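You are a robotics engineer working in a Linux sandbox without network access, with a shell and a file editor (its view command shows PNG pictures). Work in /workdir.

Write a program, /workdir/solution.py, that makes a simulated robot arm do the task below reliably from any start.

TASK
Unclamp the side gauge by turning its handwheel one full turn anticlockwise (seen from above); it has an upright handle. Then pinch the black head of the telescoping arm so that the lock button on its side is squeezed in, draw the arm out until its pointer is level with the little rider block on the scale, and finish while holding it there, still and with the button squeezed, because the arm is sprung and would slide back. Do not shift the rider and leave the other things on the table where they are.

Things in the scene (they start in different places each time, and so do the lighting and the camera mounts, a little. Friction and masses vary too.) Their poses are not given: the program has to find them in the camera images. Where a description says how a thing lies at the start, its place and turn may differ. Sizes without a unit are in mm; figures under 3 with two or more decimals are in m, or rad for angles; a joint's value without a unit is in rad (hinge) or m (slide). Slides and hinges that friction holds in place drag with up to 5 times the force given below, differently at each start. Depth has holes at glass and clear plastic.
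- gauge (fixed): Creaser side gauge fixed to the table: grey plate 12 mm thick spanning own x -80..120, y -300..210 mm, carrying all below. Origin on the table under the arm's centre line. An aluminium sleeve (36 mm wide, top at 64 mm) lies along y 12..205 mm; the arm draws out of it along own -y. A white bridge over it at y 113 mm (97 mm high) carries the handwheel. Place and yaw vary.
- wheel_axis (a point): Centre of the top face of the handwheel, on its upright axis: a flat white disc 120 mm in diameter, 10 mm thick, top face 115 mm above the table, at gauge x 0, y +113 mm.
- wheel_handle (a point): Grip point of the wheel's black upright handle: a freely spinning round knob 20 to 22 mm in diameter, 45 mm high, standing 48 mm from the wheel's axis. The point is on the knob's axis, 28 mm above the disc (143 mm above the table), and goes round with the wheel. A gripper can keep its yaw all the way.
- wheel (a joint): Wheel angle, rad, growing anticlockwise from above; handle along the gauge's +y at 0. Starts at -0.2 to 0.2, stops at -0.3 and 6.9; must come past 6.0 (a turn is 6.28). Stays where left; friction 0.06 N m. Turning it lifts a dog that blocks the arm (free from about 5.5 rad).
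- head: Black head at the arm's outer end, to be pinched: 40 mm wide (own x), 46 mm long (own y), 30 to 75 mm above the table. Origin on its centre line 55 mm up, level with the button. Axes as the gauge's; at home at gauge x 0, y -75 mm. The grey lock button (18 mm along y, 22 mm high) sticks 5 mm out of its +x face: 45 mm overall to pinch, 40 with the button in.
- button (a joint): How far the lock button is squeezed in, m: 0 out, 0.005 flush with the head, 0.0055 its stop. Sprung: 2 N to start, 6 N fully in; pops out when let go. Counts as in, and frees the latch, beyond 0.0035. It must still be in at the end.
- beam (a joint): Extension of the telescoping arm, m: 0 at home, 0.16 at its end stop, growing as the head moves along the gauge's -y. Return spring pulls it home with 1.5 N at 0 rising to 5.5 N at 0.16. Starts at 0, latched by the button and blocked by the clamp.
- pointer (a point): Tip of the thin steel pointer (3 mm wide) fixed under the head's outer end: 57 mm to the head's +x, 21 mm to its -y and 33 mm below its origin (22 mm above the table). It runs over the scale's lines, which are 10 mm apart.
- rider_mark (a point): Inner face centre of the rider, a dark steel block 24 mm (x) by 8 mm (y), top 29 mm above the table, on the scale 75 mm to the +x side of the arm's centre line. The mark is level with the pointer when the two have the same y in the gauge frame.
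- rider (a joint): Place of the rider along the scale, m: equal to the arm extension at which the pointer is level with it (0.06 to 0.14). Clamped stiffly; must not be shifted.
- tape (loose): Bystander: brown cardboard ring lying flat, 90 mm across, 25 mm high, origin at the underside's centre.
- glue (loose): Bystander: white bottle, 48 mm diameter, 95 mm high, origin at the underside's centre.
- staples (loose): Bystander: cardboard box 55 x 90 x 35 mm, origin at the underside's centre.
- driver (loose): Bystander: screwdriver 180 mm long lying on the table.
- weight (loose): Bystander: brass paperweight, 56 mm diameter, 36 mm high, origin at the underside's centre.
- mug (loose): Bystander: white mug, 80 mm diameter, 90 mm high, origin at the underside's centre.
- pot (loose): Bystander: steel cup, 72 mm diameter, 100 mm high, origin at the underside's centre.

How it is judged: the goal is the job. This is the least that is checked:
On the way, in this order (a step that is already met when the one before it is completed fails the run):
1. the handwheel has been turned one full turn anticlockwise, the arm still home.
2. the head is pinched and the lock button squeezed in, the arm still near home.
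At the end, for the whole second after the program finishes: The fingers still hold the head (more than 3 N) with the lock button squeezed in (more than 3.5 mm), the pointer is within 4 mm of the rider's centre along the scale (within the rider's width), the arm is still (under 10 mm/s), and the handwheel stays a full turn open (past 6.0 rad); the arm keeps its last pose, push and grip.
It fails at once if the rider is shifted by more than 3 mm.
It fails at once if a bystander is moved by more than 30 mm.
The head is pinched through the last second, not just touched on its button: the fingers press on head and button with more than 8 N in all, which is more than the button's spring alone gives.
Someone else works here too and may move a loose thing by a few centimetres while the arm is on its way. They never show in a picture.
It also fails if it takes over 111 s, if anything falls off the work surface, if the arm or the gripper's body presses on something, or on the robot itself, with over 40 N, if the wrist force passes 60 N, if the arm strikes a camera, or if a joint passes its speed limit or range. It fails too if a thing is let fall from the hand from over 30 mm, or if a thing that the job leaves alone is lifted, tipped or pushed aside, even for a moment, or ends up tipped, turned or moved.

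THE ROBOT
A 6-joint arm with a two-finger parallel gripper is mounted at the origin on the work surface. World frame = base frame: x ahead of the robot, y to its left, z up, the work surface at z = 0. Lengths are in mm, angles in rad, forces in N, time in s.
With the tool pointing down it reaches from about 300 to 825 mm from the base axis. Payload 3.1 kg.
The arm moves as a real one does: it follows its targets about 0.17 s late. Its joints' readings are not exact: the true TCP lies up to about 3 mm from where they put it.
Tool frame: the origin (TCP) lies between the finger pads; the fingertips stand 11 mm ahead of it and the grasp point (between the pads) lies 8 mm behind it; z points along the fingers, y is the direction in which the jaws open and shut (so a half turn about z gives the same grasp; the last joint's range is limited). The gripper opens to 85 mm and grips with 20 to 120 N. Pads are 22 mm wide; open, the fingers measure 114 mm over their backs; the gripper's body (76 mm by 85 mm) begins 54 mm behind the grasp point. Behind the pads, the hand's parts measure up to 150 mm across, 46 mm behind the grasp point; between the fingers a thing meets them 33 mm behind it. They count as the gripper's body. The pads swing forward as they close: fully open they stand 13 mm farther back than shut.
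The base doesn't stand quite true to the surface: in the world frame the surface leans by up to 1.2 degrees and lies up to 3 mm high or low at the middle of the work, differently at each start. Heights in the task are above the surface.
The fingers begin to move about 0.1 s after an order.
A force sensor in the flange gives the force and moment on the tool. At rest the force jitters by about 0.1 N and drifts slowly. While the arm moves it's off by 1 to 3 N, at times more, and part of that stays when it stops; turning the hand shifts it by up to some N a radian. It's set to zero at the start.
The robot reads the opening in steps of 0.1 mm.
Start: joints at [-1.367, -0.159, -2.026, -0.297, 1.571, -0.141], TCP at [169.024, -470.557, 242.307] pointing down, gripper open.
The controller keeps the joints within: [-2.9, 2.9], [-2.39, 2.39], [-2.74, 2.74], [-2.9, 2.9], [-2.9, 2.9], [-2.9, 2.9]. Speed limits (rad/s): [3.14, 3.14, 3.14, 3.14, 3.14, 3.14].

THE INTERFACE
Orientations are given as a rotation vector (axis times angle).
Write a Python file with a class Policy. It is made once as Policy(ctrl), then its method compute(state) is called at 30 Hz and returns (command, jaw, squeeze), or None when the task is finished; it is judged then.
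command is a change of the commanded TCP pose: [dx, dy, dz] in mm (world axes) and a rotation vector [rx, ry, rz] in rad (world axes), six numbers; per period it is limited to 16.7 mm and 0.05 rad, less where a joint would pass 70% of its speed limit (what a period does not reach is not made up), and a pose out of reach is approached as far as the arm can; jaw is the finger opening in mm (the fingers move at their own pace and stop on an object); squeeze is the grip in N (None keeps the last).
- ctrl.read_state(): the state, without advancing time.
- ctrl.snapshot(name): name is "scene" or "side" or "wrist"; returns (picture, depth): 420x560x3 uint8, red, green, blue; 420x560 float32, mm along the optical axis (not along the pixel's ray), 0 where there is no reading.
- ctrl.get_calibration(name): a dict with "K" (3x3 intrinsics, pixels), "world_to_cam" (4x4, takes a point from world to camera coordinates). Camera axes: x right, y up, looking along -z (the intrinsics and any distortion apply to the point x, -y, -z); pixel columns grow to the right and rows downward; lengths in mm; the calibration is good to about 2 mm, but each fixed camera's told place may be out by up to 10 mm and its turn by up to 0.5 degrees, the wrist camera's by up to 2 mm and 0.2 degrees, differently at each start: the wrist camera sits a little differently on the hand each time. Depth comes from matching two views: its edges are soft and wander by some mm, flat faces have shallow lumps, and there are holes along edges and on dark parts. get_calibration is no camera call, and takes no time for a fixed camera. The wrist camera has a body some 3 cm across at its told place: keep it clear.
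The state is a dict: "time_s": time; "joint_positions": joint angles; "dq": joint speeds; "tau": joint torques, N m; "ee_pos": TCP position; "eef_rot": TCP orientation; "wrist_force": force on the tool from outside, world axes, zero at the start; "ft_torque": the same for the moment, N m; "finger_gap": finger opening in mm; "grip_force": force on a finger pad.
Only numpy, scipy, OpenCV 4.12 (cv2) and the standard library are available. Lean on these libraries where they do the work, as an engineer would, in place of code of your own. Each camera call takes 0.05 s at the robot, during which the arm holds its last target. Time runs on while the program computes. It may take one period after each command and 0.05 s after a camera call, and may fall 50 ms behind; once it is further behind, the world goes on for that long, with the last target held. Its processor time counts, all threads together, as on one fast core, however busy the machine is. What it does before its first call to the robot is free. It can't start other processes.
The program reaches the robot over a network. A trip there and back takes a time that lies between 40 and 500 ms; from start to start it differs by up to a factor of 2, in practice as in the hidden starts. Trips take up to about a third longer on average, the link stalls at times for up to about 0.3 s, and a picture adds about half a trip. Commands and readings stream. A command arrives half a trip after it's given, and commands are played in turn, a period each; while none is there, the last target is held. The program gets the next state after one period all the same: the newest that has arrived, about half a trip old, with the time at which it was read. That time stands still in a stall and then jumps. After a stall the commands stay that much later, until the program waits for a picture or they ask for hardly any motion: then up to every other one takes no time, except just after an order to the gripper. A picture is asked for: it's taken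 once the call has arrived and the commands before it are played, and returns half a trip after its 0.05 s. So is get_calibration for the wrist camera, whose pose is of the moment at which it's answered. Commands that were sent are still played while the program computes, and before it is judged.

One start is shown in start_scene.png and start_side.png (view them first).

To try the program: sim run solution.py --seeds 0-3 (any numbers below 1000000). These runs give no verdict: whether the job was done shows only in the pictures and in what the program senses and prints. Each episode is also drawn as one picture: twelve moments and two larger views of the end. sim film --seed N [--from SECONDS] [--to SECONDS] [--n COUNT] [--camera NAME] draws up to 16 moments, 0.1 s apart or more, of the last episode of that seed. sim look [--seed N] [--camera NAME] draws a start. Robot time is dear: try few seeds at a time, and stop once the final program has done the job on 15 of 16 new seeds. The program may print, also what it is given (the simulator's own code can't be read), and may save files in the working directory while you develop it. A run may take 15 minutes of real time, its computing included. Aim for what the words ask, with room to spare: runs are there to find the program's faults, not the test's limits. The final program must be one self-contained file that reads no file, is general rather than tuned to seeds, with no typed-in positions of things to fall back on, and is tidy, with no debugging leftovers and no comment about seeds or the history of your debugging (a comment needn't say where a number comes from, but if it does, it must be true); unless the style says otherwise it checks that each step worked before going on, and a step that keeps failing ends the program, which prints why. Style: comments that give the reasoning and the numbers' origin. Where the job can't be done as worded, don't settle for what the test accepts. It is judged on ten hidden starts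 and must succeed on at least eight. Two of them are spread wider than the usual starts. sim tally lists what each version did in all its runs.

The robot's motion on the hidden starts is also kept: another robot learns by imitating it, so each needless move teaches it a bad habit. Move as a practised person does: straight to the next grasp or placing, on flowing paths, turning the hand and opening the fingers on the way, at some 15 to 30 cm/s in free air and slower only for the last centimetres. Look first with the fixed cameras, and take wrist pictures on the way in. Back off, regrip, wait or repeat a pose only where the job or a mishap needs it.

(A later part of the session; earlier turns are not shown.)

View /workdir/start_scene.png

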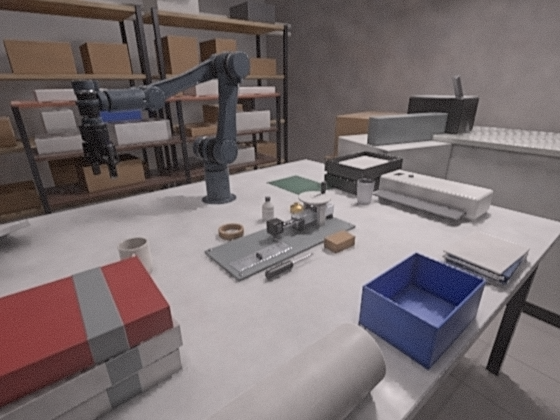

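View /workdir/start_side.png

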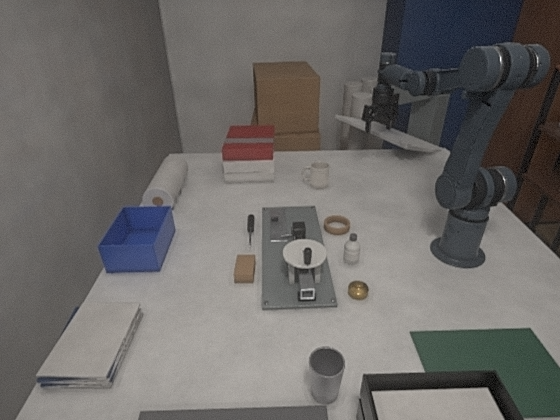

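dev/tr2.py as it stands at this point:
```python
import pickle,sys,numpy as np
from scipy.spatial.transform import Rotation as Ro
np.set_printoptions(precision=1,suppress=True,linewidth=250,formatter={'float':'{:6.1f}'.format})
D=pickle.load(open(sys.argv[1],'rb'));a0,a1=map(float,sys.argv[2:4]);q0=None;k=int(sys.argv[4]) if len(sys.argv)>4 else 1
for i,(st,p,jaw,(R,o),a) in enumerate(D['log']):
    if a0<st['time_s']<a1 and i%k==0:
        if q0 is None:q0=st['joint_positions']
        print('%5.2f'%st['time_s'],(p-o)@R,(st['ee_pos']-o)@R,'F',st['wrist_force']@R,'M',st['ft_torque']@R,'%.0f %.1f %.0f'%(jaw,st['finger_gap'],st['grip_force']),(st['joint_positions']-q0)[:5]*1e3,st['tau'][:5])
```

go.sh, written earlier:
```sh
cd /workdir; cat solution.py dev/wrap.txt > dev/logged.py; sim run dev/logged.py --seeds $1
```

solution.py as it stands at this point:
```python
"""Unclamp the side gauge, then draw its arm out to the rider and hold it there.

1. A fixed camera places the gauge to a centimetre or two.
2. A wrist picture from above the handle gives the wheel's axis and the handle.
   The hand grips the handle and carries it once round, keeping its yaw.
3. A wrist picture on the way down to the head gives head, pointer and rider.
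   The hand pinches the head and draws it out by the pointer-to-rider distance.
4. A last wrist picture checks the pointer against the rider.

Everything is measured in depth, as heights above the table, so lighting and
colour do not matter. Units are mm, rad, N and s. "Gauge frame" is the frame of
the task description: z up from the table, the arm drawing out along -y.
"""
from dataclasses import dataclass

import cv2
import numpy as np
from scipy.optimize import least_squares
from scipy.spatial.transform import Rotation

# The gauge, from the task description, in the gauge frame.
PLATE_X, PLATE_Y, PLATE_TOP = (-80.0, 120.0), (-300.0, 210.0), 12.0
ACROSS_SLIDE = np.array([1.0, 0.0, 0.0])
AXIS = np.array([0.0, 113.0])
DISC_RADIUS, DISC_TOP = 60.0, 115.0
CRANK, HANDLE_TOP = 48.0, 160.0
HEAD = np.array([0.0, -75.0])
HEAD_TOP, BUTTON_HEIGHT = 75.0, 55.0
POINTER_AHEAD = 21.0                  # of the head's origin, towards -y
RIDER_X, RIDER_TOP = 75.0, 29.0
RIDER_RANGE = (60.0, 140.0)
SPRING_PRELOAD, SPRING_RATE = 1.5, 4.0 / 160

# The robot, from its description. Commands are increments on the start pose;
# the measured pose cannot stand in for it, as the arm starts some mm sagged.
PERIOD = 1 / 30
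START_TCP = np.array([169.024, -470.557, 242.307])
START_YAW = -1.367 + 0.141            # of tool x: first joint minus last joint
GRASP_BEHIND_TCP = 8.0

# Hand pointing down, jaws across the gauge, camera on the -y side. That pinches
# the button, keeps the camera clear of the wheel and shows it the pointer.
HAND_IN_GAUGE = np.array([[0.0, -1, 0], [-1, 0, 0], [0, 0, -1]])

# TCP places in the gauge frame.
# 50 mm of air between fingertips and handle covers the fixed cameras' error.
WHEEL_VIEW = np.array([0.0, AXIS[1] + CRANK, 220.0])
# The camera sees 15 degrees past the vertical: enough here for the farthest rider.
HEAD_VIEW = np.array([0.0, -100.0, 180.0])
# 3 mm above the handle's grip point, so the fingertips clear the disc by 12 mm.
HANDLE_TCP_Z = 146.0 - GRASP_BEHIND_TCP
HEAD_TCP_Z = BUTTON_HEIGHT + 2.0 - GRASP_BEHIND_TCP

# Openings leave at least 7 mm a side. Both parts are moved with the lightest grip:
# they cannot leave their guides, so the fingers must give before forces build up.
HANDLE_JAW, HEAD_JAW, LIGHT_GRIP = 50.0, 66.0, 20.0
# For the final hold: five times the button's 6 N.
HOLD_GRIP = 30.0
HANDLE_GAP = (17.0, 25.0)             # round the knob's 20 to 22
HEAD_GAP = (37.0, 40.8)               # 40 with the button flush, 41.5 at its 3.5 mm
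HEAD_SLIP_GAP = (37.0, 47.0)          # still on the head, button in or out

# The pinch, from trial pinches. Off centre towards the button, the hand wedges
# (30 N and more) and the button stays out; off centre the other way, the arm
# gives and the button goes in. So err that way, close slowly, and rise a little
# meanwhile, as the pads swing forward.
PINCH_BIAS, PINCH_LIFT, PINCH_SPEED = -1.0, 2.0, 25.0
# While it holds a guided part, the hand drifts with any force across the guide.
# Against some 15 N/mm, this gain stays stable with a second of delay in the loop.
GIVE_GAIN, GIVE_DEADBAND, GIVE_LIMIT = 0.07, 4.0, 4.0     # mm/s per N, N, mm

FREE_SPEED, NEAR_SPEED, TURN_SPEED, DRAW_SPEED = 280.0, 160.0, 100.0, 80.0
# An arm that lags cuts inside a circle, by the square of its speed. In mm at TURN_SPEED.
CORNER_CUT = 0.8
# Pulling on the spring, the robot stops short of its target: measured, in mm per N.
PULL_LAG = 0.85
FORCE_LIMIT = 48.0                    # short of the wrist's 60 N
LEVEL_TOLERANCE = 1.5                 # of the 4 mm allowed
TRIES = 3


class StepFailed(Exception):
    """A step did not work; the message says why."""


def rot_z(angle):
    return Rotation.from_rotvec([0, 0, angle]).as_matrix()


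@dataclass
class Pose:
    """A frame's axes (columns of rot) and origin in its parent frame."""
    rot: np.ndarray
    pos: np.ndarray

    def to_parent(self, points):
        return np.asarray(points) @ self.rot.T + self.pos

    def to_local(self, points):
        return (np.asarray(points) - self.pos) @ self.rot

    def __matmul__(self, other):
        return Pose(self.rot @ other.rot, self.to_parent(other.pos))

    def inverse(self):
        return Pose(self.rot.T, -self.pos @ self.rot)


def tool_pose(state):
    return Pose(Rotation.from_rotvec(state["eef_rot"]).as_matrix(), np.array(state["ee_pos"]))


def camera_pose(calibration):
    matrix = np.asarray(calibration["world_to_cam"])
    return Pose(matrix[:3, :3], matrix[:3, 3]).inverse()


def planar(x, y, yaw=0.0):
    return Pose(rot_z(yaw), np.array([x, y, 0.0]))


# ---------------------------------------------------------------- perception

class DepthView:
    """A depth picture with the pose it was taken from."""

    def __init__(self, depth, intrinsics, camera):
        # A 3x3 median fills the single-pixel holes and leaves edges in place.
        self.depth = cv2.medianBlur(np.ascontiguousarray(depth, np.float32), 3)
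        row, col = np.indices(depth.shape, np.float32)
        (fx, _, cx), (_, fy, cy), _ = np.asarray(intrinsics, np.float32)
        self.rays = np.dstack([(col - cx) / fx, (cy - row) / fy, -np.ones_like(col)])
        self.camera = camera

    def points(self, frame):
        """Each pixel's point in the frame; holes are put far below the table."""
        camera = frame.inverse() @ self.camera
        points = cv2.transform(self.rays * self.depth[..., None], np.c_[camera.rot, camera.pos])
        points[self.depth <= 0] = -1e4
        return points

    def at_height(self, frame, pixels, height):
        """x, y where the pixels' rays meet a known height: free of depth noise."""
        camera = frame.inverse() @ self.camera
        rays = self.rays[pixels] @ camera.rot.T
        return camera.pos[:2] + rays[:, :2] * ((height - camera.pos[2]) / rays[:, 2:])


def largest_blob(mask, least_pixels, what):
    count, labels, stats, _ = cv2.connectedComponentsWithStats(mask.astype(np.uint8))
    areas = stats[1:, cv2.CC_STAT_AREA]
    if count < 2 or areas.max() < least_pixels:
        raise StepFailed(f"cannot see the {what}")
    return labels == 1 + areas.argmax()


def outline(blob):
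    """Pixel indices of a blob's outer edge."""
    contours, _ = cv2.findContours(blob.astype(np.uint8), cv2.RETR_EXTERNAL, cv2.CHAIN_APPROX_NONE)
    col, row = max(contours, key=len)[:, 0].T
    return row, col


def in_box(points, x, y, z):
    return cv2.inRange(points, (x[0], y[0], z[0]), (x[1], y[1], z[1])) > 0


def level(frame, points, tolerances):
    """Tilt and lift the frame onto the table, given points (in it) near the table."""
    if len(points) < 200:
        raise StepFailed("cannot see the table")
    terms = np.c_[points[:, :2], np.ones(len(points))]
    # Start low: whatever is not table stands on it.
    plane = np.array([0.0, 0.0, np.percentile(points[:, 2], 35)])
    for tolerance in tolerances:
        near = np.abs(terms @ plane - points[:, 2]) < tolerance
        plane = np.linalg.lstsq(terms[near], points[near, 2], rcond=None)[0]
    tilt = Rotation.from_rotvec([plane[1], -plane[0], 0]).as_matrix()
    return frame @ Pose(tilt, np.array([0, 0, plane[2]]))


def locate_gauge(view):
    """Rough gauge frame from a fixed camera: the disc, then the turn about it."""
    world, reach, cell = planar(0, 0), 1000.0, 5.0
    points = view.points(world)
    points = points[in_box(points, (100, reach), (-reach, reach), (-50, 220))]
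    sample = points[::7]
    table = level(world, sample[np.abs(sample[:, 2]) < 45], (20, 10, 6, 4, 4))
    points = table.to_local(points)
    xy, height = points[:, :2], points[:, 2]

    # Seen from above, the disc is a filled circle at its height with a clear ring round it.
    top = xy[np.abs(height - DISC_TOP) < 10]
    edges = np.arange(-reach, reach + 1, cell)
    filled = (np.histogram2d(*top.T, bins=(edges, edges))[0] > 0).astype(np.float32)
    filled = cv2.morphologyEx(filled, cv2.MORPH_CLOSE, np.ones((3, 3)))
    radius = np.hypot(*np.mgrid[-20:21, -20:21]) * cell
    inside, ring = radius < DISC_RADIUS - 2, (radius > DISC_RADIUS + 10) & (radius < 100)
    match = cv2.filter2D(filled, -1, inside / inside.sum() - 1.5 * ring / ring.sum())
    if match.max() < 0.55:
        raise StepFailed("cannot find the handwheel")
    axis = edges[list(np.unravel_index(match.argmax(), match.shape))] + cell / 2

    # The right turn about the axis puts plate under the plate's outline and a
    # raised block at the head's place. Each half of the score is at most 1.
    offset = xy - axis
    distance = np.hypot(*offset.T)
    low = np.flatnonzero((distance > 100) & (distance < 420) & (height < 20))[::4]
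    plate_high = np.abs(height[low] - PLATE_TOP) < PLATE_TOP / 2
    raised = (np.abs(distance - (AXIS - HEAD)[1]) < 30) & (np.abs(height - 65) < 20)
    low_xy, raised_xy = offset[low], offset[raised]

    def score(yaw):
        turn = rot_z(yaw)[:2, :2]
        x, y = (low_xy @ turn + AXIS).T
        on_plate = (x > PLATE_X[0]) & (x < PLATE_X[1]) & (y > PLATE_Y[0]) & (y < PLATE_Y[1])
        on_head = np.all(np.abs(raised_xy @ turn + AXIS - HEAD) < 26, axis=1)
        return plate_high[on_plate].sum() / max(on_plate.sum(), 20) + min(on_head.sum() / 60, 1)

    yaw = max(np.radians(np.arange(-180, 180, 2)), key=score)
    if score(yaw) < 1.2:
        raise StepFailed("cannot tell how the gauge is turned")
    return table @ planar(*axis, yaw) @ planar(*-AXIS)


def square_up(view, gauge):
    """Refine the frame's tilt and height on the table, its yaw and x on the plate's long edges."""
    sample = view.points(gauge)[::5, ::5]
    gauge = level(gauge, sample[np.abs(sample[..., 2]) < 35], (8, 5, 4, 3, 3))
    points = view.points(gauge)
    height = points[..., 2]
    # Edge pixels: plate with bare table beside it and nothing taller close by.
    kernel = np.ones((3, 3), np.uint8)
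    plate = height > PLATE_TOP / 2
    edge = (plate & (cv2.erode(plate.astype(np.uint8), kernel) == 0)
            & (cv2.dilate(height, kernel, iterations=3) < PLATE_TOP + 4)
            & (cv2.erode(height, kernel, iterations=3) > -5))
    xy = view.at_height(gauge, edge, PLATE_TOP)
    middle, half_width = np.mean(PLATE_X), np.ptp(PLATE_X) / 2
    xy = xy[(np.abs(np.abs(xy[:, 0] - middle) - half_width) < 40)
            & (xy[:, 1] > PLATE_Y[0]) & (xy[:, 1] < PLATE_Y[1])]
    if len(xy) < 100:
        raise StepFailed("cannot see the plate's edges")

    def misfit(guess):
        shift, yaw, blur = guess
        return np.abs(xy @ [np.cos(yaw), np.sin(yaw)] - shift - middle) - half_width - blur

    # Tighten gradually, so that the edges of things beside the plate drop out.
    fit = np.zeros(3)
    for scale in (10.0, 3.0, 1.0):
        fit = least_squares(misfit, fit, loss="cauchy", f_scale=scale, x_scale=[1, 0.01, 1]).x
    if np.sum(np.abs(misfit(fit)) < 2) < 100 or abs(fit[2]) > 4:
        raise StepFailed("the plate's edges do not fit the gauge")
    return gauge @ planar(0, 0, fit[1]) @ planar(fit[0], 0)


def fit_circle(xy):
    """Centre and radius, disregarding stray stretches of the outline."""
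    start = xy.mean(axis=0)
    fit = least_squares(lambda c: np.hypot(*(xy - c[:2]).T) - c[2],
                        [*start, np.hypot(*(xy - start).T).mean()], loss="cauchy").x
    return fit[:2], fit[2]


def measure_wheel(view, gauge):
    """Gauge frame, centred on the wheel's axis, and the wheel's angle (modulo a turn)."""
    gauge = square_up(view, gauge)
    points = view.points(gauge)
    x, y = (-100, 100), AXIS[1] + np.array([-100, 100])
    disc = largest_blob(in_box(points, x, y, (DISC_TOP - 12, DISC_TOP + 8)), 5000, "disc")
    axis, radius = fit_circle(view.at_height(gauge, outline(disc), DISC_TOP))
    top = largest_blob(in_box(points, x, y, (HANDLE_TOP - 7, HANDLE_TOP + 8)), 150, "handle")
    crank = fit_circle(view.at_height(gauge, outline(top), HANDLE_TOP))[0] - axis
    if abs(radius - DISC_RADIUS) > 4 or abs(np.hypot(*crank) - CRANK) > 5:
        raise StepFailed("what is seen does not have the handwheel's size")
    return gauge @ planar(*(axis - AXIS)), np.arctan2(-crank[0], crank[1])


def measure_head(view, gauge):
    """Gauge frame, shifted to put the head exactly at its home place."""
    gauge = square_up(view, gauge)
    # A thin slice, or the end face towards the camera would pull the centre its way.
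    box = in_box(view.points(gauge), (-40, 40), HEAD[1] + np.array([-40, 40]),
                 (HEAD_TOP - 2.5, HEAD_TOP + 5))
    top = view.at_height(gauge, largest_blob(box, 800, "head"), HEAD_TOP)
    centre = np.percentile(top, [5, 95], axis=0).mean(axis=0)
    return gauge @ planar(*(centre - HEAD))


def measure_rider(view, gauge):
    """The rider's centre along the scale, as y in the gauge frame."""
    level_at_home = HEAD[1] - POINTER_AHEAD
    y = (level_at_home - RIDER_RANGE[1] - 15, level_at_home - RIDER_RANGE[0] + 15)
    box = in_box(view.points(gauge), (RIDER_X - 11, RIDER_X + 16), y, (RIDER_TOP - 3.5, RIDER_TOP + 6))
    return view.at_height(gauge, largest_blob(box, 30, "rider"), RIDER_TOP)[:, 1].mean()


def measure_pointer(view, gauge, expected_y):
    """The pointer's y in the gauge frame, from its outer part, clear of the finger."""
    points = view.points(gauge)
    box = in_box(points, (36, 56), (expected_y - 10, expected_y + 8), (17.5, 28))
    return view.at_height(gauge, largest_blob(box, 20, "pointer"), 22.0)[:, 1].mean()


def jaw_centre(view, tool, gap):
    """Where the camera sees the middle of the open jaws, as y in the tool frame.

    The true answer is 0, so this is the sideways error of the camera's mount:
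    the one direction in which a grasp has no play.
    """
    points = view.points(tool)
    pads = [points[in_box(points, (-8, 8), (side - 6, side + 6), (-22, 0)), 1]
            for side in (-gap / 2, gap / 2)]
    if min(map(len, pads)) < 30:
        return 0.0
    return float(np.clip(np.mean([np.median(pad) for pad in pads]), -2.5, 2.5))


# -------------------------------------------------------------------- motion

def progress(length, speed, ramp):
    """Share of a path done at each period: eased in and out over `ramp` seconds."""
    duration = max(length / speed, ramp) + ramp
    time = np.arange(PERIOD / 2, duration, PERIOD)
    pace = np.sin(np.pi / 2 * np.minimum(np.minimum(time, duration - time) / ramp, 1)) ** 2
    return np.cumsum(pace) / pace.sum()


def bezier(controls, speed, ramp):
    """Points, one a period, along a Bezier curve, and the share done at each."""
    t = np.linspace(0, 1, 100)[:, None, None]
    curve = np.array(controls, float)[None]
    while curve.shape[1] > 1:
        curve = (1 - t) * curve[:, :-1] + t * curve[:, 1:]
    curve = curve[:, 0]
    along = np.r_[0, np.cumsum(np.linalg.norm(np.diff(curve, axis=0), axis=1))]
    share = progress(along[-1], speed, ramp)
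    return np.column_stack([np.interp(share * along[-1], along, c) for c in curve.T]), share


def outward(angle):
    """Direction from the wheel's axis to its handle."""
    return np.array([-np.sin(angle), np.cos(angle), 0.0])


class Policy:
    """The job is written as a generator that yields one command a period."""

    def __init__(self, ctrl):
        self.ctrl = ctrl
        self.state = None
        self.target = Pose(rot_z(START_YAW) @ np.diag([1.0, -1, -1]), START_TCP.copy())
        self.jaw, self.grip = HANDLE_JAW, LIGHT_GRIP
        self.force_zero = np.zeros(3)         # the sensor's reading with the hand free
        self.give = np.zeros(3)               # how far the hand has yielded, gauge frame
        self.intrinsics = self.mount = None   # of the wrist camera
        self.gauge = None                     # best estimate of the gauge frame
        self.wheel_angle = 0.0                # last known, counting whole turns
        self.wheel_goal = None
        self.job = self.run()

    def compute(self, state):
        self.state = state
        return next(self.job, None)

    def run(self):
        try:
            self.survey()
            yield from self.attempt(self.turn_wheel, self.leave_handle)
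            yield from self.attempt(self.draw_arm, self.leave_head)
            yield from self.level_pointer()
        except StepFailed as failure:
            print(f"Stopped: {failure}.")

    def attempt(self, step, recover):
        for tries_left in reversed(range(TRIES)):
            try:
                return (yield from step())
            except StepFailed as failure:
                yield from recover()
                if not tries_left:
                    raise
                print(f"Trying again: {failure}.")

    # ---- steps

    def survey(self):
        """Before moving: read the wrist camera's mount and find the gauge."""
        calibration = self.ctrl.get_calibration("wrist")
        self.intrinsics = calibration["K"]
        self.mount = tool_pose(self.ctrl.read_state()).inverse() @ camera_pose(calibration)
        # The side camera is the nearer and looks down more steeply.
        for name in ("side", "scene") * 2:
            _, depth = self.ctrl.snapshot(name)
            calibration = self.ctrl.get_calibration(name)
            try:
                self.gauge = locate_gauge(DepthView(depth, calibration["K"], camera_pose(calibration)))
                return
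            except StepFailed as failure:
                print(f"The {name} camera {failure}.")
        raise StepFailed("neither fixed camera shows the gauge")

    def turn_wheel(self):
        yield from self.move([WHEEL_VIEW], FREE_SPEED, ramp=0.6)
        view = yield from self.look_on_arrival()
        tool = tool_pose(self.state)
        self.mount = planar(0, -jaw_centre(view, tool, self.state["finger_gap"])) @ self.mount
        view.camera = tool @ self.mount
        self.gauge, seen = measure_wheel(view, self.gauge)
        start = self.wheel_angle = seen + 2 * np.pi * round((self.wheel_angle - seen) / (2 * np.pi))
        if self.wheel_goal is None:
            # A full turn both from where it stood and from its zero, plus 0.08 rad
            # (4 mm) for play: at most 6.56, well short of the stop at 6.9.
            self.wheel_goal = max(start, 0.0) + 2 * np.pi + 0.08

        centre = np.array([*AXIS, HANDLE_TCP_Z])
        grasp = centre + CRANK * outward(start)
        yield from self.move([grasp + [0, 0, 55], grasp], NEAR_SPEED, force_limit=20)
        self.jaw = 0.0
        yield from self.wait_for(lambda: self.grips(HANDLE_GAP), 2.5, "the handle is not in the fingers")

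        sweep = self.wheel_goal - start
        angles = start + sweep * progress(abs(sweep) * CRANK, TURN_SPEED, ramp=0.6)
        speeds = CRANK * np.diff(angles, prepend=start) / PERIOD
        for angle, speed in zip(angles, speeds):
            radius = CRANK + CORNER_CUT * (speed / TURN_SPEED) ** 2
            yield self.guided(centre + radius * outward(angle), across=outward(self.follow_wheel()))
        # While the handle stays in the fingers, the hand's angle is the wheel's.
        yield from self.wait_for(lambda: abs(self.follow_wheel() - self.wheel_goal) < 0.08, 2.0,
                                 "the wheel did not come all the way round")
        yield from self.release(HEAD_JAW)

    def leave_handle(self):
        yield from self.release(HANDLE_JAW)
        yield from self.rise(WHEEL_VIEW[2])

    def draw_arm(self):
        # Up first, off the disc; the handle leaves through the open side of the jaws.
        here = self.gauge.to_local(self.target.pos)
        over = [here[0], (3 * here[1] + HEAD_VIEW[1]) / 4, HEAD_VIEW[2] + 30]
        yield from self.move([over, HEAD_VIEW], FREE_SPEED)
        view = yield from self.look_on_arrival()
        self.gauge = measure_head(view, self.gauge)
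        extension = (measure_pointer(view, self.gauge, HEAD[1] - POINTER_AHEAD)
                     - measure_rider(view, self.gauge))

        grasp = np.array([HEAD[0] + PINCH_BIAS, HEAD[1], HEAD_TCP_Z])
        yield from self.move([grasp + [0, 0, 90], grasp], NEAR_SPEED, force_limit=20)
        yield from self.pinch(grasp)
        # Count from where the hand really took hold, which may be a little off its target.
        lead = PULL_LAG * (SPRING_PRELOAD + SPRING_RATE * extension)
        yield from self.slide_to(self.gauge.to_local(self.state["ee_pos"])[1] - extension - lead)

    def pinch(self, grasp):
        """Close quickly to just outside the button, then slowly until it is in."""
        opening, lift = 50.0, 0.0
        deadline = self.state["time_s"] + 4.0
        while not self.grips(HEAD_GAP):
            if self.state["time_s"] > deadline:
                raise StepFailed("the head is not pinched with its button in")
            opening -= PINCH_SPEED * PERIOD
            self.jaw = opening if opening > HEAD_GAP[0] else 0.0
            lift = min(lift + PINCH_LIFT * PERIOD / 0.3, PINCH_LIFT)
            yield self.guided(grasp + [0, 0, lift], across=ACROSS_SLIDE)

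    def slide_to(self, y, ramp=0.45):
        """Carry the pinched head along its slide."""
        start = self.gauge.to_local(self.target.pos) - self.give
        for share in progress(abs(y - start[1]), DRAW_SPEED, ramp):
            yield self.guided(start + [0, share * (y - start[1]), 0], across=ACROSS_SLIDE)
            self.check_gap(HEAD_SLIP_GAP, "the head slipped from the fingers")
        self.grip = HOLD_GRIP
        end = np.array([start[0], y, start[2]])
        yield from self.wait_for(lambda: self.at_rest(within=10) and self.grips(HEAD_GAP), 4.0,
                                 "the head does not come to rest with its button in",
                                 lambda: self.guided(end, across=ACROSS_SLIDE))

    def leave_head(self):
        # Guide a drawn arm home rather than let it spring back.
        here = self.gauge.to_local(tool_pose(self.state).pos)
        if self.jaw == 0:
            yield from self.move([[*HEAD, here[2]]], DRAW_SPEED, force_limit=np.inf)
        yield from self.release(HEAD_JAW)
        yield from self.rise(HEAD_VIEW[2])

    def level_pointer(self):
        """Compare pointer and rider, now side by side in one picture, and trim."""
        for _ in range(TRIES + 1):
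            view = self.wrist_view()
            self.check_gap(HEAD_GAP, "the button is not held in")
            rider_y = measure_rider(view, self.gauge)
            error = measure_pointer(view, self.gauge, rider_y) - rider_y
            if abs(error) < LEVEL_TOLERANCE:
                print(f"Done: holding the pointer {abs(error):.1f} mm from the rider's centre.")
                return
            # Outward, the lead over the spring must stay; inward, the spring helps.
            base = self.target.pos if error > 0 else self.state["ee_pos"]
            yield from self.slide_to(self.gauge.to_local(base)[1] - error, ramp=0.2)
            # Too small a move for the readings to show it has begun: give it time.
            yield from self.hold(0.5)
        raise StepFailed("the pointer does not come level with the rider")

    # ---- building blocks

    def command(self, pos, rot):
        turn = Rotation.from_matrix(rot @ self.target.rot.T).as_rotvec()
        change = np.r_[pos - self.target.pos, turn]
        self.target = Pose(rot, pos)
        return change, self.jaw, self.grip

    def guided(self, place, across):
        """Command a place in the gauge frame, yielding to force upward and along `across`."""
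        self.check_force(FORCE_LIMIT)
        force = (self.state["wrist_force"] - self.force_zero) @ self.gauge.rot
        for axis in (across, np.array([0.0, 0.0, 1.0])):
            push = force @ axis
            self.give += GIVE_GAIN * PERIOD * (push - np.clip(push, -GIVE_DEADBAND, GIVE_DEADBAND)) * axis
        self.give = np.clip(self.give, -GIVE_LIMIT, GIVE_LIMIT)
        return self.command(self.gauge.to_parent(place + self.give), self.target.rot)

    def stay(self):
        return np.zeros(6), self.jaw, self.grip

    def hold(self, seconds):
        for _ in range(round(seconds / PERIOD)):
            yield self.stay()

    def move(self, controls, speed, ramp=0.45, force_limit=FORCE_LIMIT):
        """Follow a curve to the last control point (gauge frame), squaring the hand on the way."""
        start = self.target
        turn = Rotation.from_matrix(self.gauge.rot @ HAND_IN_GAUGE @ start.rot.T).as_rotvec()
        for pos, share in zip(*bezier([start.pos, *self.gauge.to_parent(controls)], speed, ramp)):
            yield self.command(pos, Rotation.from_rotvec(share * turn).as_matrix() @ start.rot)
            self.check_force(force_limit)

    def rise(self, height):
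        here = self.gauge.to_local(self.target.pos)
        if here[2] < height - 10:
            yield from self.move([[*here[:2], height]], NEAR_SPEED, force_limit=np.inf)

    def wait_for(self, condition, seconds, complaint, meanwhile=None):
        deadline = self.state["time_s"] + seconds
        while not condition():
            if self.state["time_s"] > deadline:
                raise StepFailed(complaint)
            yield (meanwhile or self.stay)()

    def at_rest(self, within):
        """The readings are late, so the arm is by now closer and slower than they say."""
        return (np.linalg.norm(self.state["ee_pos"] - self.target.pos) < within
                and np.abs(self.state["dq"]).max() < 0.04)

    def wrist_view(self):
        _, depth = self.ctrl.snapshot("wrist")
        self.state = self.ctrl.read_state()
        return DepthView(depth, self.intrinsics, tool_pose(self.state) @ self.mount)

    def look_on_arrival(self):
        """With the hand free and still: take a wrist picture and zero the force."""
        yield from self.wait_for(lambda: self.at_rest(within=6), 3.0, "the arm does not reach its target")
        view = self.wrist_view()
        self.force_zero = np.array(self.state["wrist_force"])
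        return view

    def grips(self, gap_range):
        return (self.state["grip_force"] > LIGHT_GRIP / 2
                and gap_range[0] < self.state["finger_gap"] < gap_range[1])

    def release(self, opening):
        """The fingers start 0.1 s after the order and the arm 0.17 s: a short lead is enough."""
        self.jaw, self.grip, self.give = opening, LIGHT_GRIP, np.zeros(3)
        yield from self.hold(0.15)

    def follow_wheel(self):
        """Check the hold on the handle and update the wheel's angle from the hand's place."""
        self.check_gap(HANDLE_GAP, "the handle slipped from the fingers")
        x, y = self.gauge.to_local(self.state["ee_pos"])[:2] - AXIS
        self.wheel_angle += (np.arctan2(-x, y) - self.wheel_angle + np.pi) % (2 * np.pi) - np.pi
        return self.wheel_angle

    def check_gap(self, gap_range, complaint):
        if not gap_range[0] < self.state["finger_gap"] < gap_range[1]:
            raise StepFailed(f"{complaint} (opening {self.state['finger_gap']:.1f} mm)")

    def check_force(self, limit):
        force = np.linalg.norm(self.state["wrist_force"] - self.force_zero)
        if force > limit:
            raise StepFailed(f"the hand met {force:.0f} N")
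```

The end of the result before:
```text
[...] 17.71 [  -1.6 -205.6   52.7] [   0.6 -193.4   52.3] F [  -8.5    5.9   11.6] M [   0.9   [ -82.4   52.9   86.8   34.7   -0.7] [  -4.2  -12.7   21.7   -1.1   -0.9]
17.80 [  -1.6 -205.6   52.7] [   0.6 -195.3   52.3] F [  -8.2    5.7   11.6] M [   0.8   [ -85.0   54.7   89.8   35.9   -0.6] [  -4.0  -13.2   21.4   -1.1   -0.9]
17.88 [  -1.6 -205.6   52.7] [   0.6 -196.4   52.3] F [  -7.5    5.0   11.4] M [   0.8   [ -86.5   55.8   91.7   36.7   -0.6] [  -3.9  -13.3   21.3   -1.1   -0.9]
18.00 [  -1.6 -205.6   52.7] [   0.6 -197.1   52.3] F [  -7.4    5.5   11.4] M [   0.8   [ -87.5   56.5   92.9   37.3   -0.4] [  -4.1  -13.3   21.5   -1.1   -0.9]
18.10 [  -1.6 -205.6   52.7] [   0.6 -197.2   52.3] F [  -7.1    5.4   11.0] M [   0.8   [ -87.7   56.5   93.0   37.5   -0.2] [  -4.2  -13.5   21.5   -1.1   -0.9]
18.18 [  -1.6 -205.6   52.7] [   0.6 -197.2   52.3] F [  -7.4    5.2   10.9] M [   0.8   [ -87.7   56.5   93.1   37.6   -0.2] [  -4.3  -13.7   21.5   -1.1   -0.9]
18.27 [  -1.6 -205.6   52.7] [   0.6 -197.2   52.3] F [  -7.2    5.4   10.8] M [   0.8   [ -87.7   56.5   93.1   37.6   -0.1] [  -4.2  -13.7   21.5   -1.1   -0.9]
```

```bash
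cd /workdir; python3 - <<'E'
s=open('solution.py').read()
def rep(a,b):
    global s
    assert s.count(a)==1,a
    s=s.replace(a,b)
rep("CORNER_CUT = 0.8","CORNER_CUT = 1.3")
rep("PULL_LAG = 0.85\n","""PULL_LAG = 1.0
# Shoulder and elbow have much friction. Along the slide they are led by this many mm,
# away from the base or towards it, or the slide would have to drag them.
REACH_LEAD = 1.0
""")
a=s.index("        # Count from where");b=s.index("    def pinch(")
s=s[:a]+'''        # Count from where the hand really took hold, which is a little off its target.
        held = self.gauge.to_local(self.state["ee_pos"])
        pull = SPRING_PRELOAD + SPRING_RATE * extension
        yield from self.draw(held, extension + PULL_LAG * pull)

'''+s[b:]
a=s.index("    def slide_to(");b=s.index("    def leave_head")
s=s[:a]+'''    def draw(self, held, distance):
        """Carry the pinched head out along its slide, starting from the place `held`."""
        base = self.gauge.to_local(np.zeros(3))
        place = self.gauge.to_local(self.target.pos)
        start_y, self.give = place[1], np.zeros(3)
        for share in progress(distance, DRAW_SPEED, ramp=0.45):
            place[1] = start_y + share * (held[1] - distance - start_y)
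            # The reach shrinks until the hand is abreast of the base, and grows after.
            lead = REACH_LEAD * np.tanh((base[1] - place[1]) / 15) * np.sign(held[0] - base[0])
            place[0] += 0.2 * (held[0] + lead - place[0])
            yield self.guided(place, across=ACROSS_SLIDE)
            self.check_gap(HEAD_SLIP_GAP, "the head slipped from the fingers")
        self.grip = HOLD_GRIP
        yield from self.wait_for(lambda: self.at_rest(within=14) and self.grips(HEAD_GAP), 4.0,
                                 "the head does not come to rest with its button in",
                                 lambda: self.guided(place, across=ACROSS_SLIDE))

    def trim(self, error):
        """Draw the head `error` mm further out, or let it back if that is negative."""
        start = self.gauge.to_local(self.target.pos) - self.give
        # Outward, the lead over the spring must stay; inward, the spring helps.
        origin = start if error > 0 else self.gauge.to_local(self.state["ee_pos"])
        shift = np.array([0, origin[1] - error - start[1], 0])
        # Too small a move to watch for in the readings: allow 0.5 s for it to die down.
        for share in np.r_[progress(abs(shift[1]), DRAW_SPEED, ramp=0.2), np.ones(15)]:
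            yield self.guided(start + share * shift, across=ACROSS_SLIDE)

'''+s[b:]
a=s.index("            # Outward, the lead over the spring must stay; inward, the spring helps.\n            base");b=s.index("        raise StepFailed(\"the pointer does not")
s=s[:a]+"            yield from self.trim(error)\n"+s[b:]
open('solution.py','w').write(s)
E
bash dev/go.sh 0-7; python3 dev/sum.py 8
```

View /workdir/pics/a.png

```text
seed 0: ran (18.77 s)
  peaks (forces smoothed over 0.04 s; joint_speed as a share of its limit): {'wrist_N': 24.33, 'joint_speed': 0.28}
  printed:
    Done: holding the pointer 0.5 mm from the rider's centre.
    /workdir/data/r_217898042.pkl gauge [577. -53.   2.] -16.9 wheel 6.29 gap 39.647999999999996 grip 34 F [11.8  3.7  1.6] q6max 1.91 pics 4
seed 1: ran (19.85 s)
  peaks (forces smoothed over 0.04 s; joint_speed as a share of its limit): {'wrist_N': 28.94, 'joint_speed': 0.26}
  printed:
    Done: holding the pointer 0.7 mm from the rider's centre.
    /workdir/data/r_217900073.pkl gauge [557.  62.  -2.] 15.1 wheel 6.34 gap 39.647999999999996 grip 32 F [-8.3  5.3 10.7] q6max 1.60 pics 5
seed 2: ran (20.94 s)
  peaks (forces smoothed over 0.04 s; joint_speed as a share of its limit): {'wrist_N': 20.73, 'joint_speed': 0.29}
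  printed:
    Done: holding the pointer 0.5 mm from the rider's centre.
    /workdir/data/r_217899467.pkl gauge [549.  82.  -1.] -14.5 wheel 6.35 gap 39.647999999999996 grip 31 F [0.9 3.8 6.7] q6max 2.10 pics 5
seed 3: ran (20.56 s)
  peaks (forces smoothed over 0.04 s; joint_speed as a share of its limit): {'wrist_N': 23.2, 'joint_speed': 0.27}
  printed:
    Done: holding the pointer 0.9 mm from the rider's centre.
    /workdir/data/r_217899491.pkl gauge [570.  38.  -2.] 2.5 wheel 6.35 gap 39.647999999999996 grip 32 F [-4.   4.8  5.5] q6max 1.77 pics 4
seed 4: ran (22.76 s)
  peaks (forces smoothed over 0.04 s; joint_speed as a share of its limit): {'wrist_N': 31.67, 'joint_speed': 0.28}
  printed:
    Stopped: the pointer does not come level with the rider.
    /workdir/data/r_217920109.pkl gauge [581. -49.  -1.] -14.6 wheel 6.46 gap 39.766 grip 32 F [-12.6   5.7   7.5] q6max 1.89 pics 7
seed 5: ran (20.35 s, 0.05 s of it while the program computed)
  peaks (forces smoothed over 0.04 s; joint_speed as a share of its limit): {'wrist_N': 18.43, 'joint_speed': 0.28}
  printed:
    Done: holding the pointer 0.1 mm from the rider's centre.
    /workdir/data/r_217918573.pkl gauge [531. -28.  -4.] -7.5 wheel 6.29 gap 39.766 grip 31 F [-0.7  4.7  6.2] q6max 1.80 pics 5
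seed 6: ran (20.12 s, 0.05 s of it while the program computed)
  peaks (forces smoothed over 0.04 s; joint_speed as a share of its limit): {'wrist_N': 25.55, 'joint_speed': 0.26}
  printed:
    Done: holding the pointer 0.0 mm from the rider's centre.
    /workdir/data/r_217919077.pkl gauge [630.  91.   2.] -4.6 wheel 6.29 gap 39.647999999999996 grip 34 F [12.8  4.3 -0.6] q6max 1.93 pics 4
seed 7: ran (19.92 s, 0.05 s of it while the program computed)
  peaks (forces smoothed over 0.04 s; joint_speed as a share of its limit): {'wrist_N': 19.26, 'joint_speed': 0.3}
  printed:
    Done: holding the pointer 0.9 mm from the rider's centre.
    /workdir/data/r_217919328.pkl gauge [503. 155.   3.] -9.7 wheel 6.29 gap 39.647999999999996 grip 31 F [18.8  1.1 -4.5] q6max 2.17 pics 5
seed 0 drawn, picture: /workdir/pics/film_27_0.png
seed 1 drawn, picture: /workdir/pics/film_27_1.png
seed 2 drawn, picture: /workdir/pics/film_27_2.png
seed 3 drawn, picture: /workdir/pics/film_27_3.png
seed 4 drawn, picture: /workdir/pics/film_27_4.png
seed 5 drawn, picture: /workdir/pics/film_27_5.png
seed 6 drawn, picture: /workdir/pics/film_27_6.png
seed 7 drawn, picture: /workdir/pics/film_27_7.png
8 run
r_217898042.pkl wheel 20 [18.  8.  0.] pinch 21 [-12.   3.  18.] draw 25 [-15.   3.  20.] end cmd [   1.  -194.6   52. ] meas [   0.3 -189.1   51.5] maxgap 39.88399999999999 hold y -73.2
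      n wrist 3 signed err -0.5 short 5.5 Fy 4.5 ext 117
r_217899467.pkl wheel 17 [-8. -1. 15.] pinch 20 [-8.  4. 18.] draw 21 [-8.  3. 19.] end cmd [   0.3 -200.3   52.7] meas [   1.7 -199.9   52. ] maxgap 39.766 hold y -72.6
      n wrist 4 signed err 0.5 short 0.5 Fy 5.4 ext 128
r_217899491.pkl wheel 24 [-13.   0.  20.] pinch 21 [-11.   2.  18.] draw 10 [-4.  6.  7.] end cmd [   0.7 -212.5   51.8] meas [   0.5 -208.2   51.3] maxgap 39.766 hold y -73.6
      n wrist 3 signed err -0.9 short 4.2 Fy 5.4 ext 134
r_217900073.pkl wheel 31 [-21.   2.  23.] pinch 20 [-12.   3.  16.] draw 18 [-11.   4.  14.] end cmd [  -0.1 -203.3   53. ] meas [   0.6 -197.6   52.3] maxgap 39.88399999999999 hold y -75.1
      n wrist 4 signed err 0.7 short 5.8 Fy 5.7 ext 122
r_217918573.pkl wheel 20 [-10.   1.  17.] pinch 17 [-5.  1. 17.] draw 18 [-10.   5.  14.] end cmd [   1.1 -177.1   52.6] meas [   0.5 -171.6   51.8] maxgap 39.88399999999999 hold y -75.6
      n wrist 4 signed err 0.1 short 5.5 Fy 5.1 ext 98
r_217919077.pkl wheel 26 [-17.  -3.  19.] pinch 23 [-12.   3.  19.] draw 23 [-13.   4.  19.] end cmd [   0.9 -208.5   52.3] meas [   0.4 -203.1   51.7] maxgap 39.766 hold y -73.6
      n wrist 3 signed err 0.0 short 5.4 Fy 5.2 ext 130
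r_217919328.pkl wheel 18 [-11.  -1.  14.] pinch 15 [-5.  3. 14.] draw 19 [18.  3. -5.] end cmd [  -0.2 -147.5   52.1] meas [   0.5 -148.3   52. ] maxgap 39.766 hold y -73.0
      n wrist 4 signed err -0.9 short -0.9 Fy 2.6 ext 75
r_217920109.pkl wheel 29 [-19.  -3.  22.] pinch 20 [-9.  2. 18.] draw 32 [-18.   3.  26.] end cmd [  -0.5 -182.9   53.4] meas [   0.6 -185.6   51.8] maxgap 39.88399999999999 hold y -75.1
      n wrist 6 signed err -3.0 short -2.7 Fy 3.4 ext 107
```

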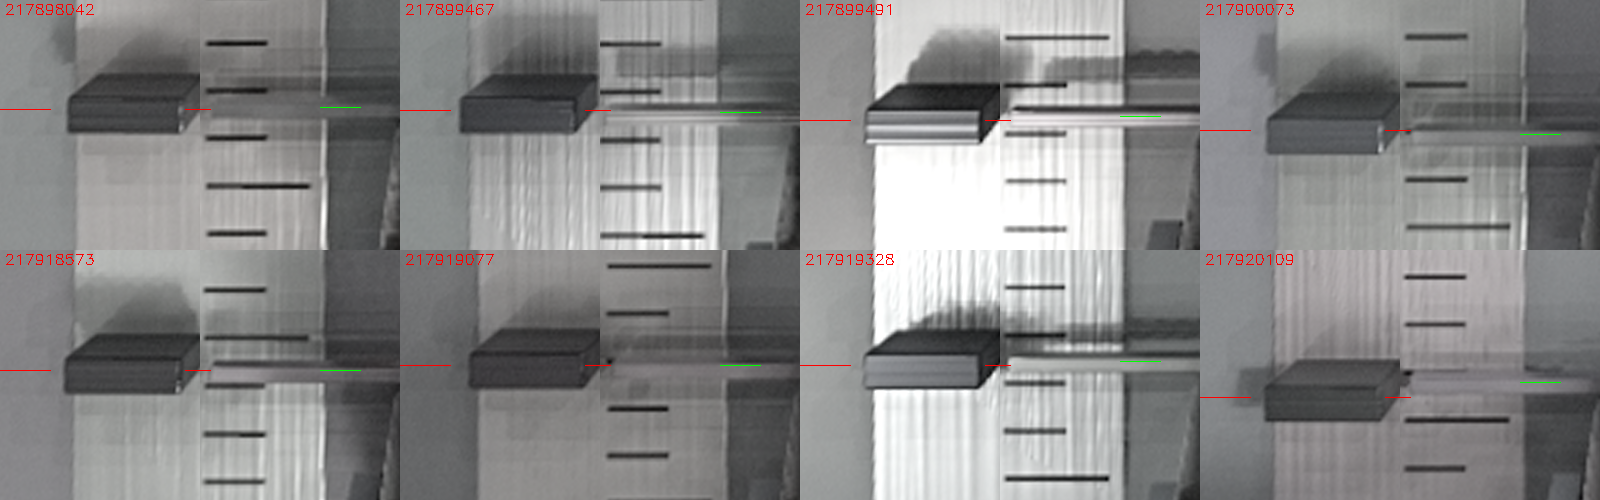

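```bash
cd /workdir; python3 dev/tr2.py data/r_217920109.pkl 14.5 23 3 | cut -c1-84,112-220; cat > dev/errs.py <<'E'
import pickle,sys,numpy as np,glob,os
sys.path.insert(0,'.')
from solution import *
for f in sorted(glob.glob('data/r_*'),key=os.path.getmtime)[-int(sys.argv[1]):]:
    D=pickle.load(open(f,'rb'));L=D['log'];g=Pose(*L[-1][3]);o=[]
    for s in [s for s in D['snaps'] if s[0]=='wrist'][1:]:
        v=DepthView(s[1][1],D['K'],tool_pose(s[2])@Pose(*D['mount']));r=measure_rider(v,g);y=g.to_local(s[2]['ee_pos'])[1]
        p=measure_pointer(v,g,r if o else -96);o.append('t%.1f tcp %.1f r %.1f p %.1f e %.1f |'%(s[2]['time_s'],y,r,p,p-r))
    print(f[9:],*o)
E
python3 dev/errs.py 8
```

```text
14.59 [  -0.3  -94.4   51.2] [   0.4  -75.1   51.5] F [   3.9    1.9    8.9] M [   0 [   0.0    0.0    0.0    0.0    0.0] [   2.5  -23.3    8.9   -1.2    0.6]
14.68 [   0.1 -102.4   51.2] [   0.4  -75.1   51.5] F [   3.8    2.2    9.2] M [   0 [  -0.0   -0.0   -0.0    0.0    0.0] [  -3.4  -23.4    9.0   -1.1    0.5]
14.79 [   0.5 -110.4   51.3] [   0.4  -75.1   51.5] F [   0.9    3.7   11.0] M [   0 [  -1.2   -0.1   -0.1    0.1    3.3] [  -4.4  -24.0    8.8   -1.0    0.5]
14.90 [   0.8 -118.4   51.3] [   0.4  -75.3   51.4] F [  -2.5    9.8   13.2] M [   0 [  -3.4   -0.3   -0.3    0.3    8.1] [  -8.3  -24.2    8.9   -1.0   -0.0]
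14.96 [   1.1 -126.4   51.4] [   0.5  -80.0   51.4] F [ -10.1    4.1   17.9] M [   0 [ -11.2   -0.5   -0.5    0.5    7.1] [  -4.1  -23.7    9.4   -0.9    0.1]
15.09 [   1.1 -134.4   51.5] [   0.5  -90.2   51.4] F [ -19.0    4.3   23.5] M [   0 [ -28.7   -0.8   -0.8    0.7    6.6] [  -5.1  -21.3   12.2   -0.4    0.0]
15.19 [   1.1 -142.4   51.7] [   0.6  -98.2   51.4] F [ -18.8    5.2   25.4] M [   0 [ -42.3   -1.0   -0.7    1.4    5.8] [  -5.1  -18.9   15.0   -0.6   -0.1]
15.28 [   1.1 -150.4   51.8] [   0.6 -104.7   51.4] F [ -17.5    4.6   26.7] M [   0 [ -53.7   -1.0   -0.6    1.6    5.8] [  -5.1  -16.9   17.6   -0.3   -0.1]
15.39 [   1.0 -158.4   52.0] [   0.6 -113.9   51.5] F [ -15.8    5.3   24.4] M [   0 [ -69.6   -0.9    0.3    2.5    5.9] [  -5.1  -14.7   18.6   -0.4   -0.3]
15.49 [   1.0 -166.4   52.1] [   0.6 -121.7   51.5] F [ -14.3    6.2   20.2] M [   0 [ -83.3   -0.6    1.4    3.8    6.4] [  -5.1  -13.0   19.3   -0.7   -0.4]
15.59 [   0.9 -174.2   52.2] [   0.5 -129.4   51.6] F [  -9.8    6.3   14.6] M [   0 [ -96.8   -0.2    2.8    5.1    7.2] [  -5.3  -11.0   19.8   -0.9   -0.5]
15.68 [   0.9 -180.4   52.2] [   0.5 -136.5   51.6] F [  -6.4    5.9   10.8] M [   0 [-109.1    0.5    4.4    6.3    7.4] [  -5.5  -11.4   20.1   -1.0   -0.5]
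15.79 [   0.9 -183.9   52.3] [   0.5 -145.0   51.7] F [  -7.1    6.2   10.6] M [   0 [-123.6    1.7    6.8    7.7    7.4] [  -5.5  -11.5   20.4   -1.0   -0.6]
15.87 [   0.9 -185.1   52.3] [   0.6 -150.9   51.7] F [  -6.4    6.1   10.6] M [   0 [-133.7    2.7    8.7    8.7    7.4] [  -5.5  -11.5   20.6   -1.1   -0.7]
15.98 [   0.9 -185.1   52.4] [   0.6 -159.9   51.7] F [  -8.3    6.2   10.4] M [   0 [-148.8    4.5   11.9   10.3    7.4] [  -5.2  -11.4   20.8   -1.2   -0.8]
16.06 [   0.8 -185.1   52.4] [   0.6 -164.8   51.7] F [  -9.3    5.9   11.3] M [   0 [-157.2    5.6   13.9   11.2    7.3] [  -4.9  -11.4   20.9   -1.2   -0.8]
16.20 [   0.8 -185.1   52.5] [   0.6 -170.8   51.7] F [  -9.7    6.5   10.9] M [   0 [-167.3    7.1   16.4   12.4    7.3] [  -4.8  -11.5   21.0   -1.2   -0.9]
16.65 [   0.8 -185.9   52.5] [   0.6 -173.0   51.8] F [  -8.4    6.7   10.3] M [   0 [-170.8    7.6   17.2   12.5    7.2] [  -5.3  -12.3   21.2   -0.6   -0.9]
16.75 [   0.8 -189.3   52.5] [   0.6 -173.0   51.8] F [  -8.6    6.4   10.6] M [   0 [-170.8    7.6   17.2   12.5    7.2] [  -5.3  -12.3   21.2   -0.6   -0.9]
16.85 [   0.7 -192.8   52.6] [   0.6 -173.0   51.8] F [  -8.3    6.3   10.4] M [   0 [-170.8    7.6   17.2   12.5    7.2] [  -5.3  -12.3   21.2   -0.6   -0.9]
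16.95 [   0.7 -193.5   52.6] [   0.6 -173.0   51.8] F [  -7.4    6.6   10.1] M [   0 [-170.9    7.6   17.3   12.9    7.3] [  -5.6  -12.2   21.5   -1.1   -0.9]
17.06 [   0.7 -193.5   52.7] [   0.6 -174.0   51.8] F [  -6.1    7.1    7.9] M [   0 [-172.6    7.7   17.9   13.5    7.5] [  -6.0  -11.0   21.2   -1.2   -1.0]
17.16 [   0.7 -193.5   52.7] [   0.6 -176.9   51.8] F [  -7.7    7.0    9.4] M [   0 [-177.4    8.6   19.3   14.1    7.4] [  -5.4  -12.1   21.2   -1.2   -1.0]
17.25 [   0.7 -193.5   52.7] [   0.6 -179.5   51.8] F [  -6.4    6.5    9.0] M [   0 [-181.8    9.3   20.6   14.6    7.3] [  -5.0  -12.2   21.1   -1.2   -1.0]
17.36 [   0.7 -193.5   52.8] [   0.6 -180.7   51.8] F [  -6.6    7.3    8.5] M [   0 [-183.9    9.7   21.2   15.0    7.4] [  -5.3  -12.3   21.1   -1.2   -1.0]
17.47 [   0.7 -193.5   52.8] [   0.6 -181.0   51.8] F [  -5.8    7.4    8.3] M [   0 [-184.4    9.7   21.4   15.1    7.4] [  -5.5  -12.5   21.1   -1.2   -1.0]
17.91 [   0.7 -193.6   52.8] [   0.6 -181.1   51.8] F [  -5.6    7.5    8.2] M [   0 [-184.5    9.7   21.5   15.3    7.5] [  -5.6  -13.2   20.9   -1.1   -1.0]
18.01 [   0.7 -194.3   52.9] [   0.6 -181.1   51.8] F [  -5.3    7.3    7.8] M [   0 [-184.5    9.7   21.5   15.3    7.5] [  -5.6  -13.2   21.0   -1.1   -1.0]
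18.09 [   0.7 -195.0   52.9] [   0.6 -181.1   51.8] F [  -5.6    7.4    7.9] M [   0 [-184.5    9.7   21.5   15.3    7.5] [  -5.6  -13.3   21.0   -1.1   -1.0]
18.18 [   0.7 -195.1   52.9] [   0.6 -181.1   51.8] F [  -5.6    7.1    8.0] M [   0 [-184.5    9.7   21.5   15.3    7.5] [  -5.7  -13.3   21.0   -1.1   -1.0]
18.28 [   0.7 -195.1   52.9] [   0.6 -181.1   51.8] F [  -5.1    7.4    7.7] M [   0 [-184.5    9.7   21.5   15.4    7.5] [  -6.9  -13.1   21.3   -1.1   -1.0]
18.41 [   0.7 -195.1   53.0] [   0.6 -181.7   51.8] F [  -4.2    7.0    6.7] M [   0 [-185.7    9.9   21.8   15.5    7.6] [  -5.6  -12.6   21.2   -0.9   -1.0]
18.51 [   0.7 -195.1   53.0] [   0.6 -182.2   51.9] F [  -2.8    7.0    5.1] M [   0 [-186.5   10.0   22.0   15.5    7.6] [  -5.7  -12.6   21.3   -0.8   -1.0]
18.59 [   0.7 -195.1   53.0] [   0.6 -182.4   51.9] F [  -2.5    7.0    5.0] M [   0 [-186.8   10.0   22.1   15.7    7.7] [  -6.1  -12.3   21.6   -1.1   -1.4]
18.71 [   0.7 -195.1   53.0] [   0.6 -183.8   51.9] F [  -3.2    7.4    4.1] M [   0 [-188.6   10.5   23.4   17.2    6.4] [  -6.1  -13.7   21.3   -1.2   -1.5]
19.14 [   0.7 -194.1   53.0] [   0.6 -188.0   51.9] F [  -1.2    7.2    0.9] M [   0 [-194.6   11.8   26.1   18.9    3.6] [  -5.9  -14.8   21.8   -1.0   -2.0]
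19.25 [   0.7 -189.3   53.0] [   0.5 -189.8   51.9] F [  -0.1    7.5   -1.6] M [   1 [-196.9   12.4   27.4   19.8    1.9] [  -6.4  -15.7   22.0   -1.1   -2.4]
19.34 [   0.7 -184.4   53.0] [   0.5 -191.2   52.0] F [   1.3    7.1   -3.1] M [   1 [-199.0   12.8   28.2   20.3    1.1] [  -6.4  -16.3   22.1   -1.1   -2.6]
19.45 [   0.7 -183.4   53.0] [   0.5 -191.5   52.0] F [   1.2    6.8   -3.4] M [   1 [-199.5   12.9   28.4   20.3    1.0] [  -4.6  -16.9   21.5   -1.2   -2.6]
19.55 [   0.7 -183.4   53.0] [   0.5 -191.5   52.0] F [   1.0    5.8   -3.5] M [   0 [-199.4   12.9   28.4   20.2    0.8] [   3.1  -20.4   18.2   -1.7   -2.5]
19.65 [   0.6 -183.4   53.0] [   0.6 -189.1   51.9] F [  -9.8    6.4    2.5] M [   1 [-194.2   12.6   27.9   20.6   -2.1] [   2.3  -25.5   14.3   -2.2   -1.9]
19.73 [   0.6 -183.4   53.0] [   0.6 -187.3   51.8] F [ -17.5    5.6    6.8] M [   1 [-190.6   12.4   27.6   20.9   -4.1] [   3.2  -26.7   12.7   -2.5   -1.4]
19.85 [   0.5 -183.4   53.0] [   0.6 -186.2   51.8] F [ -22.1    5.5    9.2] M [   1 [-188.3   12.3   27.4   21.1   -5.2] [   3.6  -27.0   11.9   -2.7   -1.1]
19.93 [   0.3 -183.4   53.1] [   0.7 -186.0   51.8] F [ -23.3    5.9   10.1] M [   1 [-187.9   12.3   27.4   21.2   -5.4] [   3.7  -27.0   11.8   -2.8   -1.1]
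20.42 [   0.2 -183.3   53.1] [   0.6 -185.9   51.7] F [ -20.6    5.9   10.0] M [   1 [-187.7   12.2   27.2   20.9   -5.2] [   3.6  -29.2   10.8   -2.9   -1.1]
20.51 [   0.1 -183.2   53.1] [   0.6 -185.9   51.7] F [ -20.3    6.1   10.1] M [   1 [-187.7   12.2   27.2   20.9   -5.2] [   3.6  -29.2   10.8   -2.9   -1.1]
20.63 [   0.0 -183.0   53.2] [   0.6 -185.9   51.8] F [ -20.5    6.0   10.4] M [   1 [-187.7   12.2   27.2   20.9   -5.2] [   3.6  -29.3   10.8   -2.9   -1.1]
20.70 [  -0.1 -182.9   53.2] [   0.6 -185.9   51.7] F [ -19.9    6.2    9.9] M [   1 [-187.7   12.2   27.1   20.9   -5.2] [   3.6  -29.7   10.7   -2.9   -1.1]
20.82 [  -0.2 -182.9   53.3] [   0.6 -185.9   51.7] F [ -18.9    5.9    9.9] M [   1 [-187.7   12.2   27.1   20.8   -5.2] [   3.9  -30.7   10.3   -2.9   -1.1]
20.89 [  -0.3 -182.9   53.3] [   0.6 -185.9   51.7] F [ -18.1    5.9   10.1] M [   1 [-187.7   12.1   27.0   20.8   -5.1] [   4.2  -31.3   10.0   -3.0   -1.1]
21.02 [  -0.4 -182.9   53.4] [   0.6 -185.8   51.7] F [ -16.7    5.8   10.0] M [   1 [-187.7   12.1   26.9   20.7   -5.1] [   4.4  -32.4    9.6   -3.0   -1.1]
21.10 [  -0.4 -182.9   53.4] [   0.6 -185.8   51.7] F [ -16.2    6.0   10.5] M [   1 [-187.7   12.1   26.9   20.6   -5.0] [   4.4  -33.1    9.3   -3.0   -1.1]
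21.21 [  -0.5 -182.9   53.4] [   0.6 -185.7   51.8] F [ -12.9    5.6    7.4] M [   1 [-187.6   11.9   26.7   20.6   -4.8] [   3.1  -32.7    9.1   -3.0   -1.1]
7898042.pkl t12.5 tcp -99.4 r -211.0 p -94.1 e 116.9 | t17.4 tcp -190.8 r -213.0 p -213.6 e -0.5 |
7899467.pkl t13.0 tcp -100.7 r -222.5 p -94.5 e 128.0 | t18.1 tcp -202.9 r -224.0 p -226.6 e -2.5 | t19.5 tcp -199.7 r -224.0 p -223.4 e 0.5 |
7899491.pkl t13.5 tcp -99.5 r -228.2 p -94.5 e 133.7 | t19.1 tcp -210.3 r -229.8 p -230.7 e -0.9 |
7900073.pkl t12.4 tcp -100.6 r -215.8 p -94.8 e 121.0 | t17.1 tcp -196.1 r -217.8 p -215.7 e 2.1 | t18.4 tcp -197.5 r -217.9 p -217.1 e 0.7 |
7918573.pkl t12.9 tcp -98.9 r -190.1 p -94.9 e 95.2 | t17.6 tcp -169.6 r -194.1 p -191.7 e 2.4 | t18.9 tcp -171.6 r -194.0 p -193.8 e 0.1 |
7919077.pkl t13.4 tcp -99.7 r -223.4 p -93.3 e 130.1 | t18.7 tcp -204.2 r -225.9 p -225.9 e 0.0 |
7919328.pkl t13.1 tcp -100.0 r -170.4 p -94.4 e 76.0 | t17.3 tcp -151.0 r -170.8 p -174.4 e -3.6 | t18.5 tcp -148.3 r -170.9 p -171.7 e -0.9 |
7920109.pkl t12.1 tcp -101.1 r -201.1 p -95.2 e 105.9 | t16.6 tcp -173.0 r -202.5 p -194.1 e 8.4 | t17.8 tcp -181.1 r -202.5 p -200.9 e 1.6 | t19.1 tcp -187.2 r -203.6 p -207.4 e -3.8 | t20.4 tcp -185.9 r -202.5 p -205.5 e -3.0 |
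```

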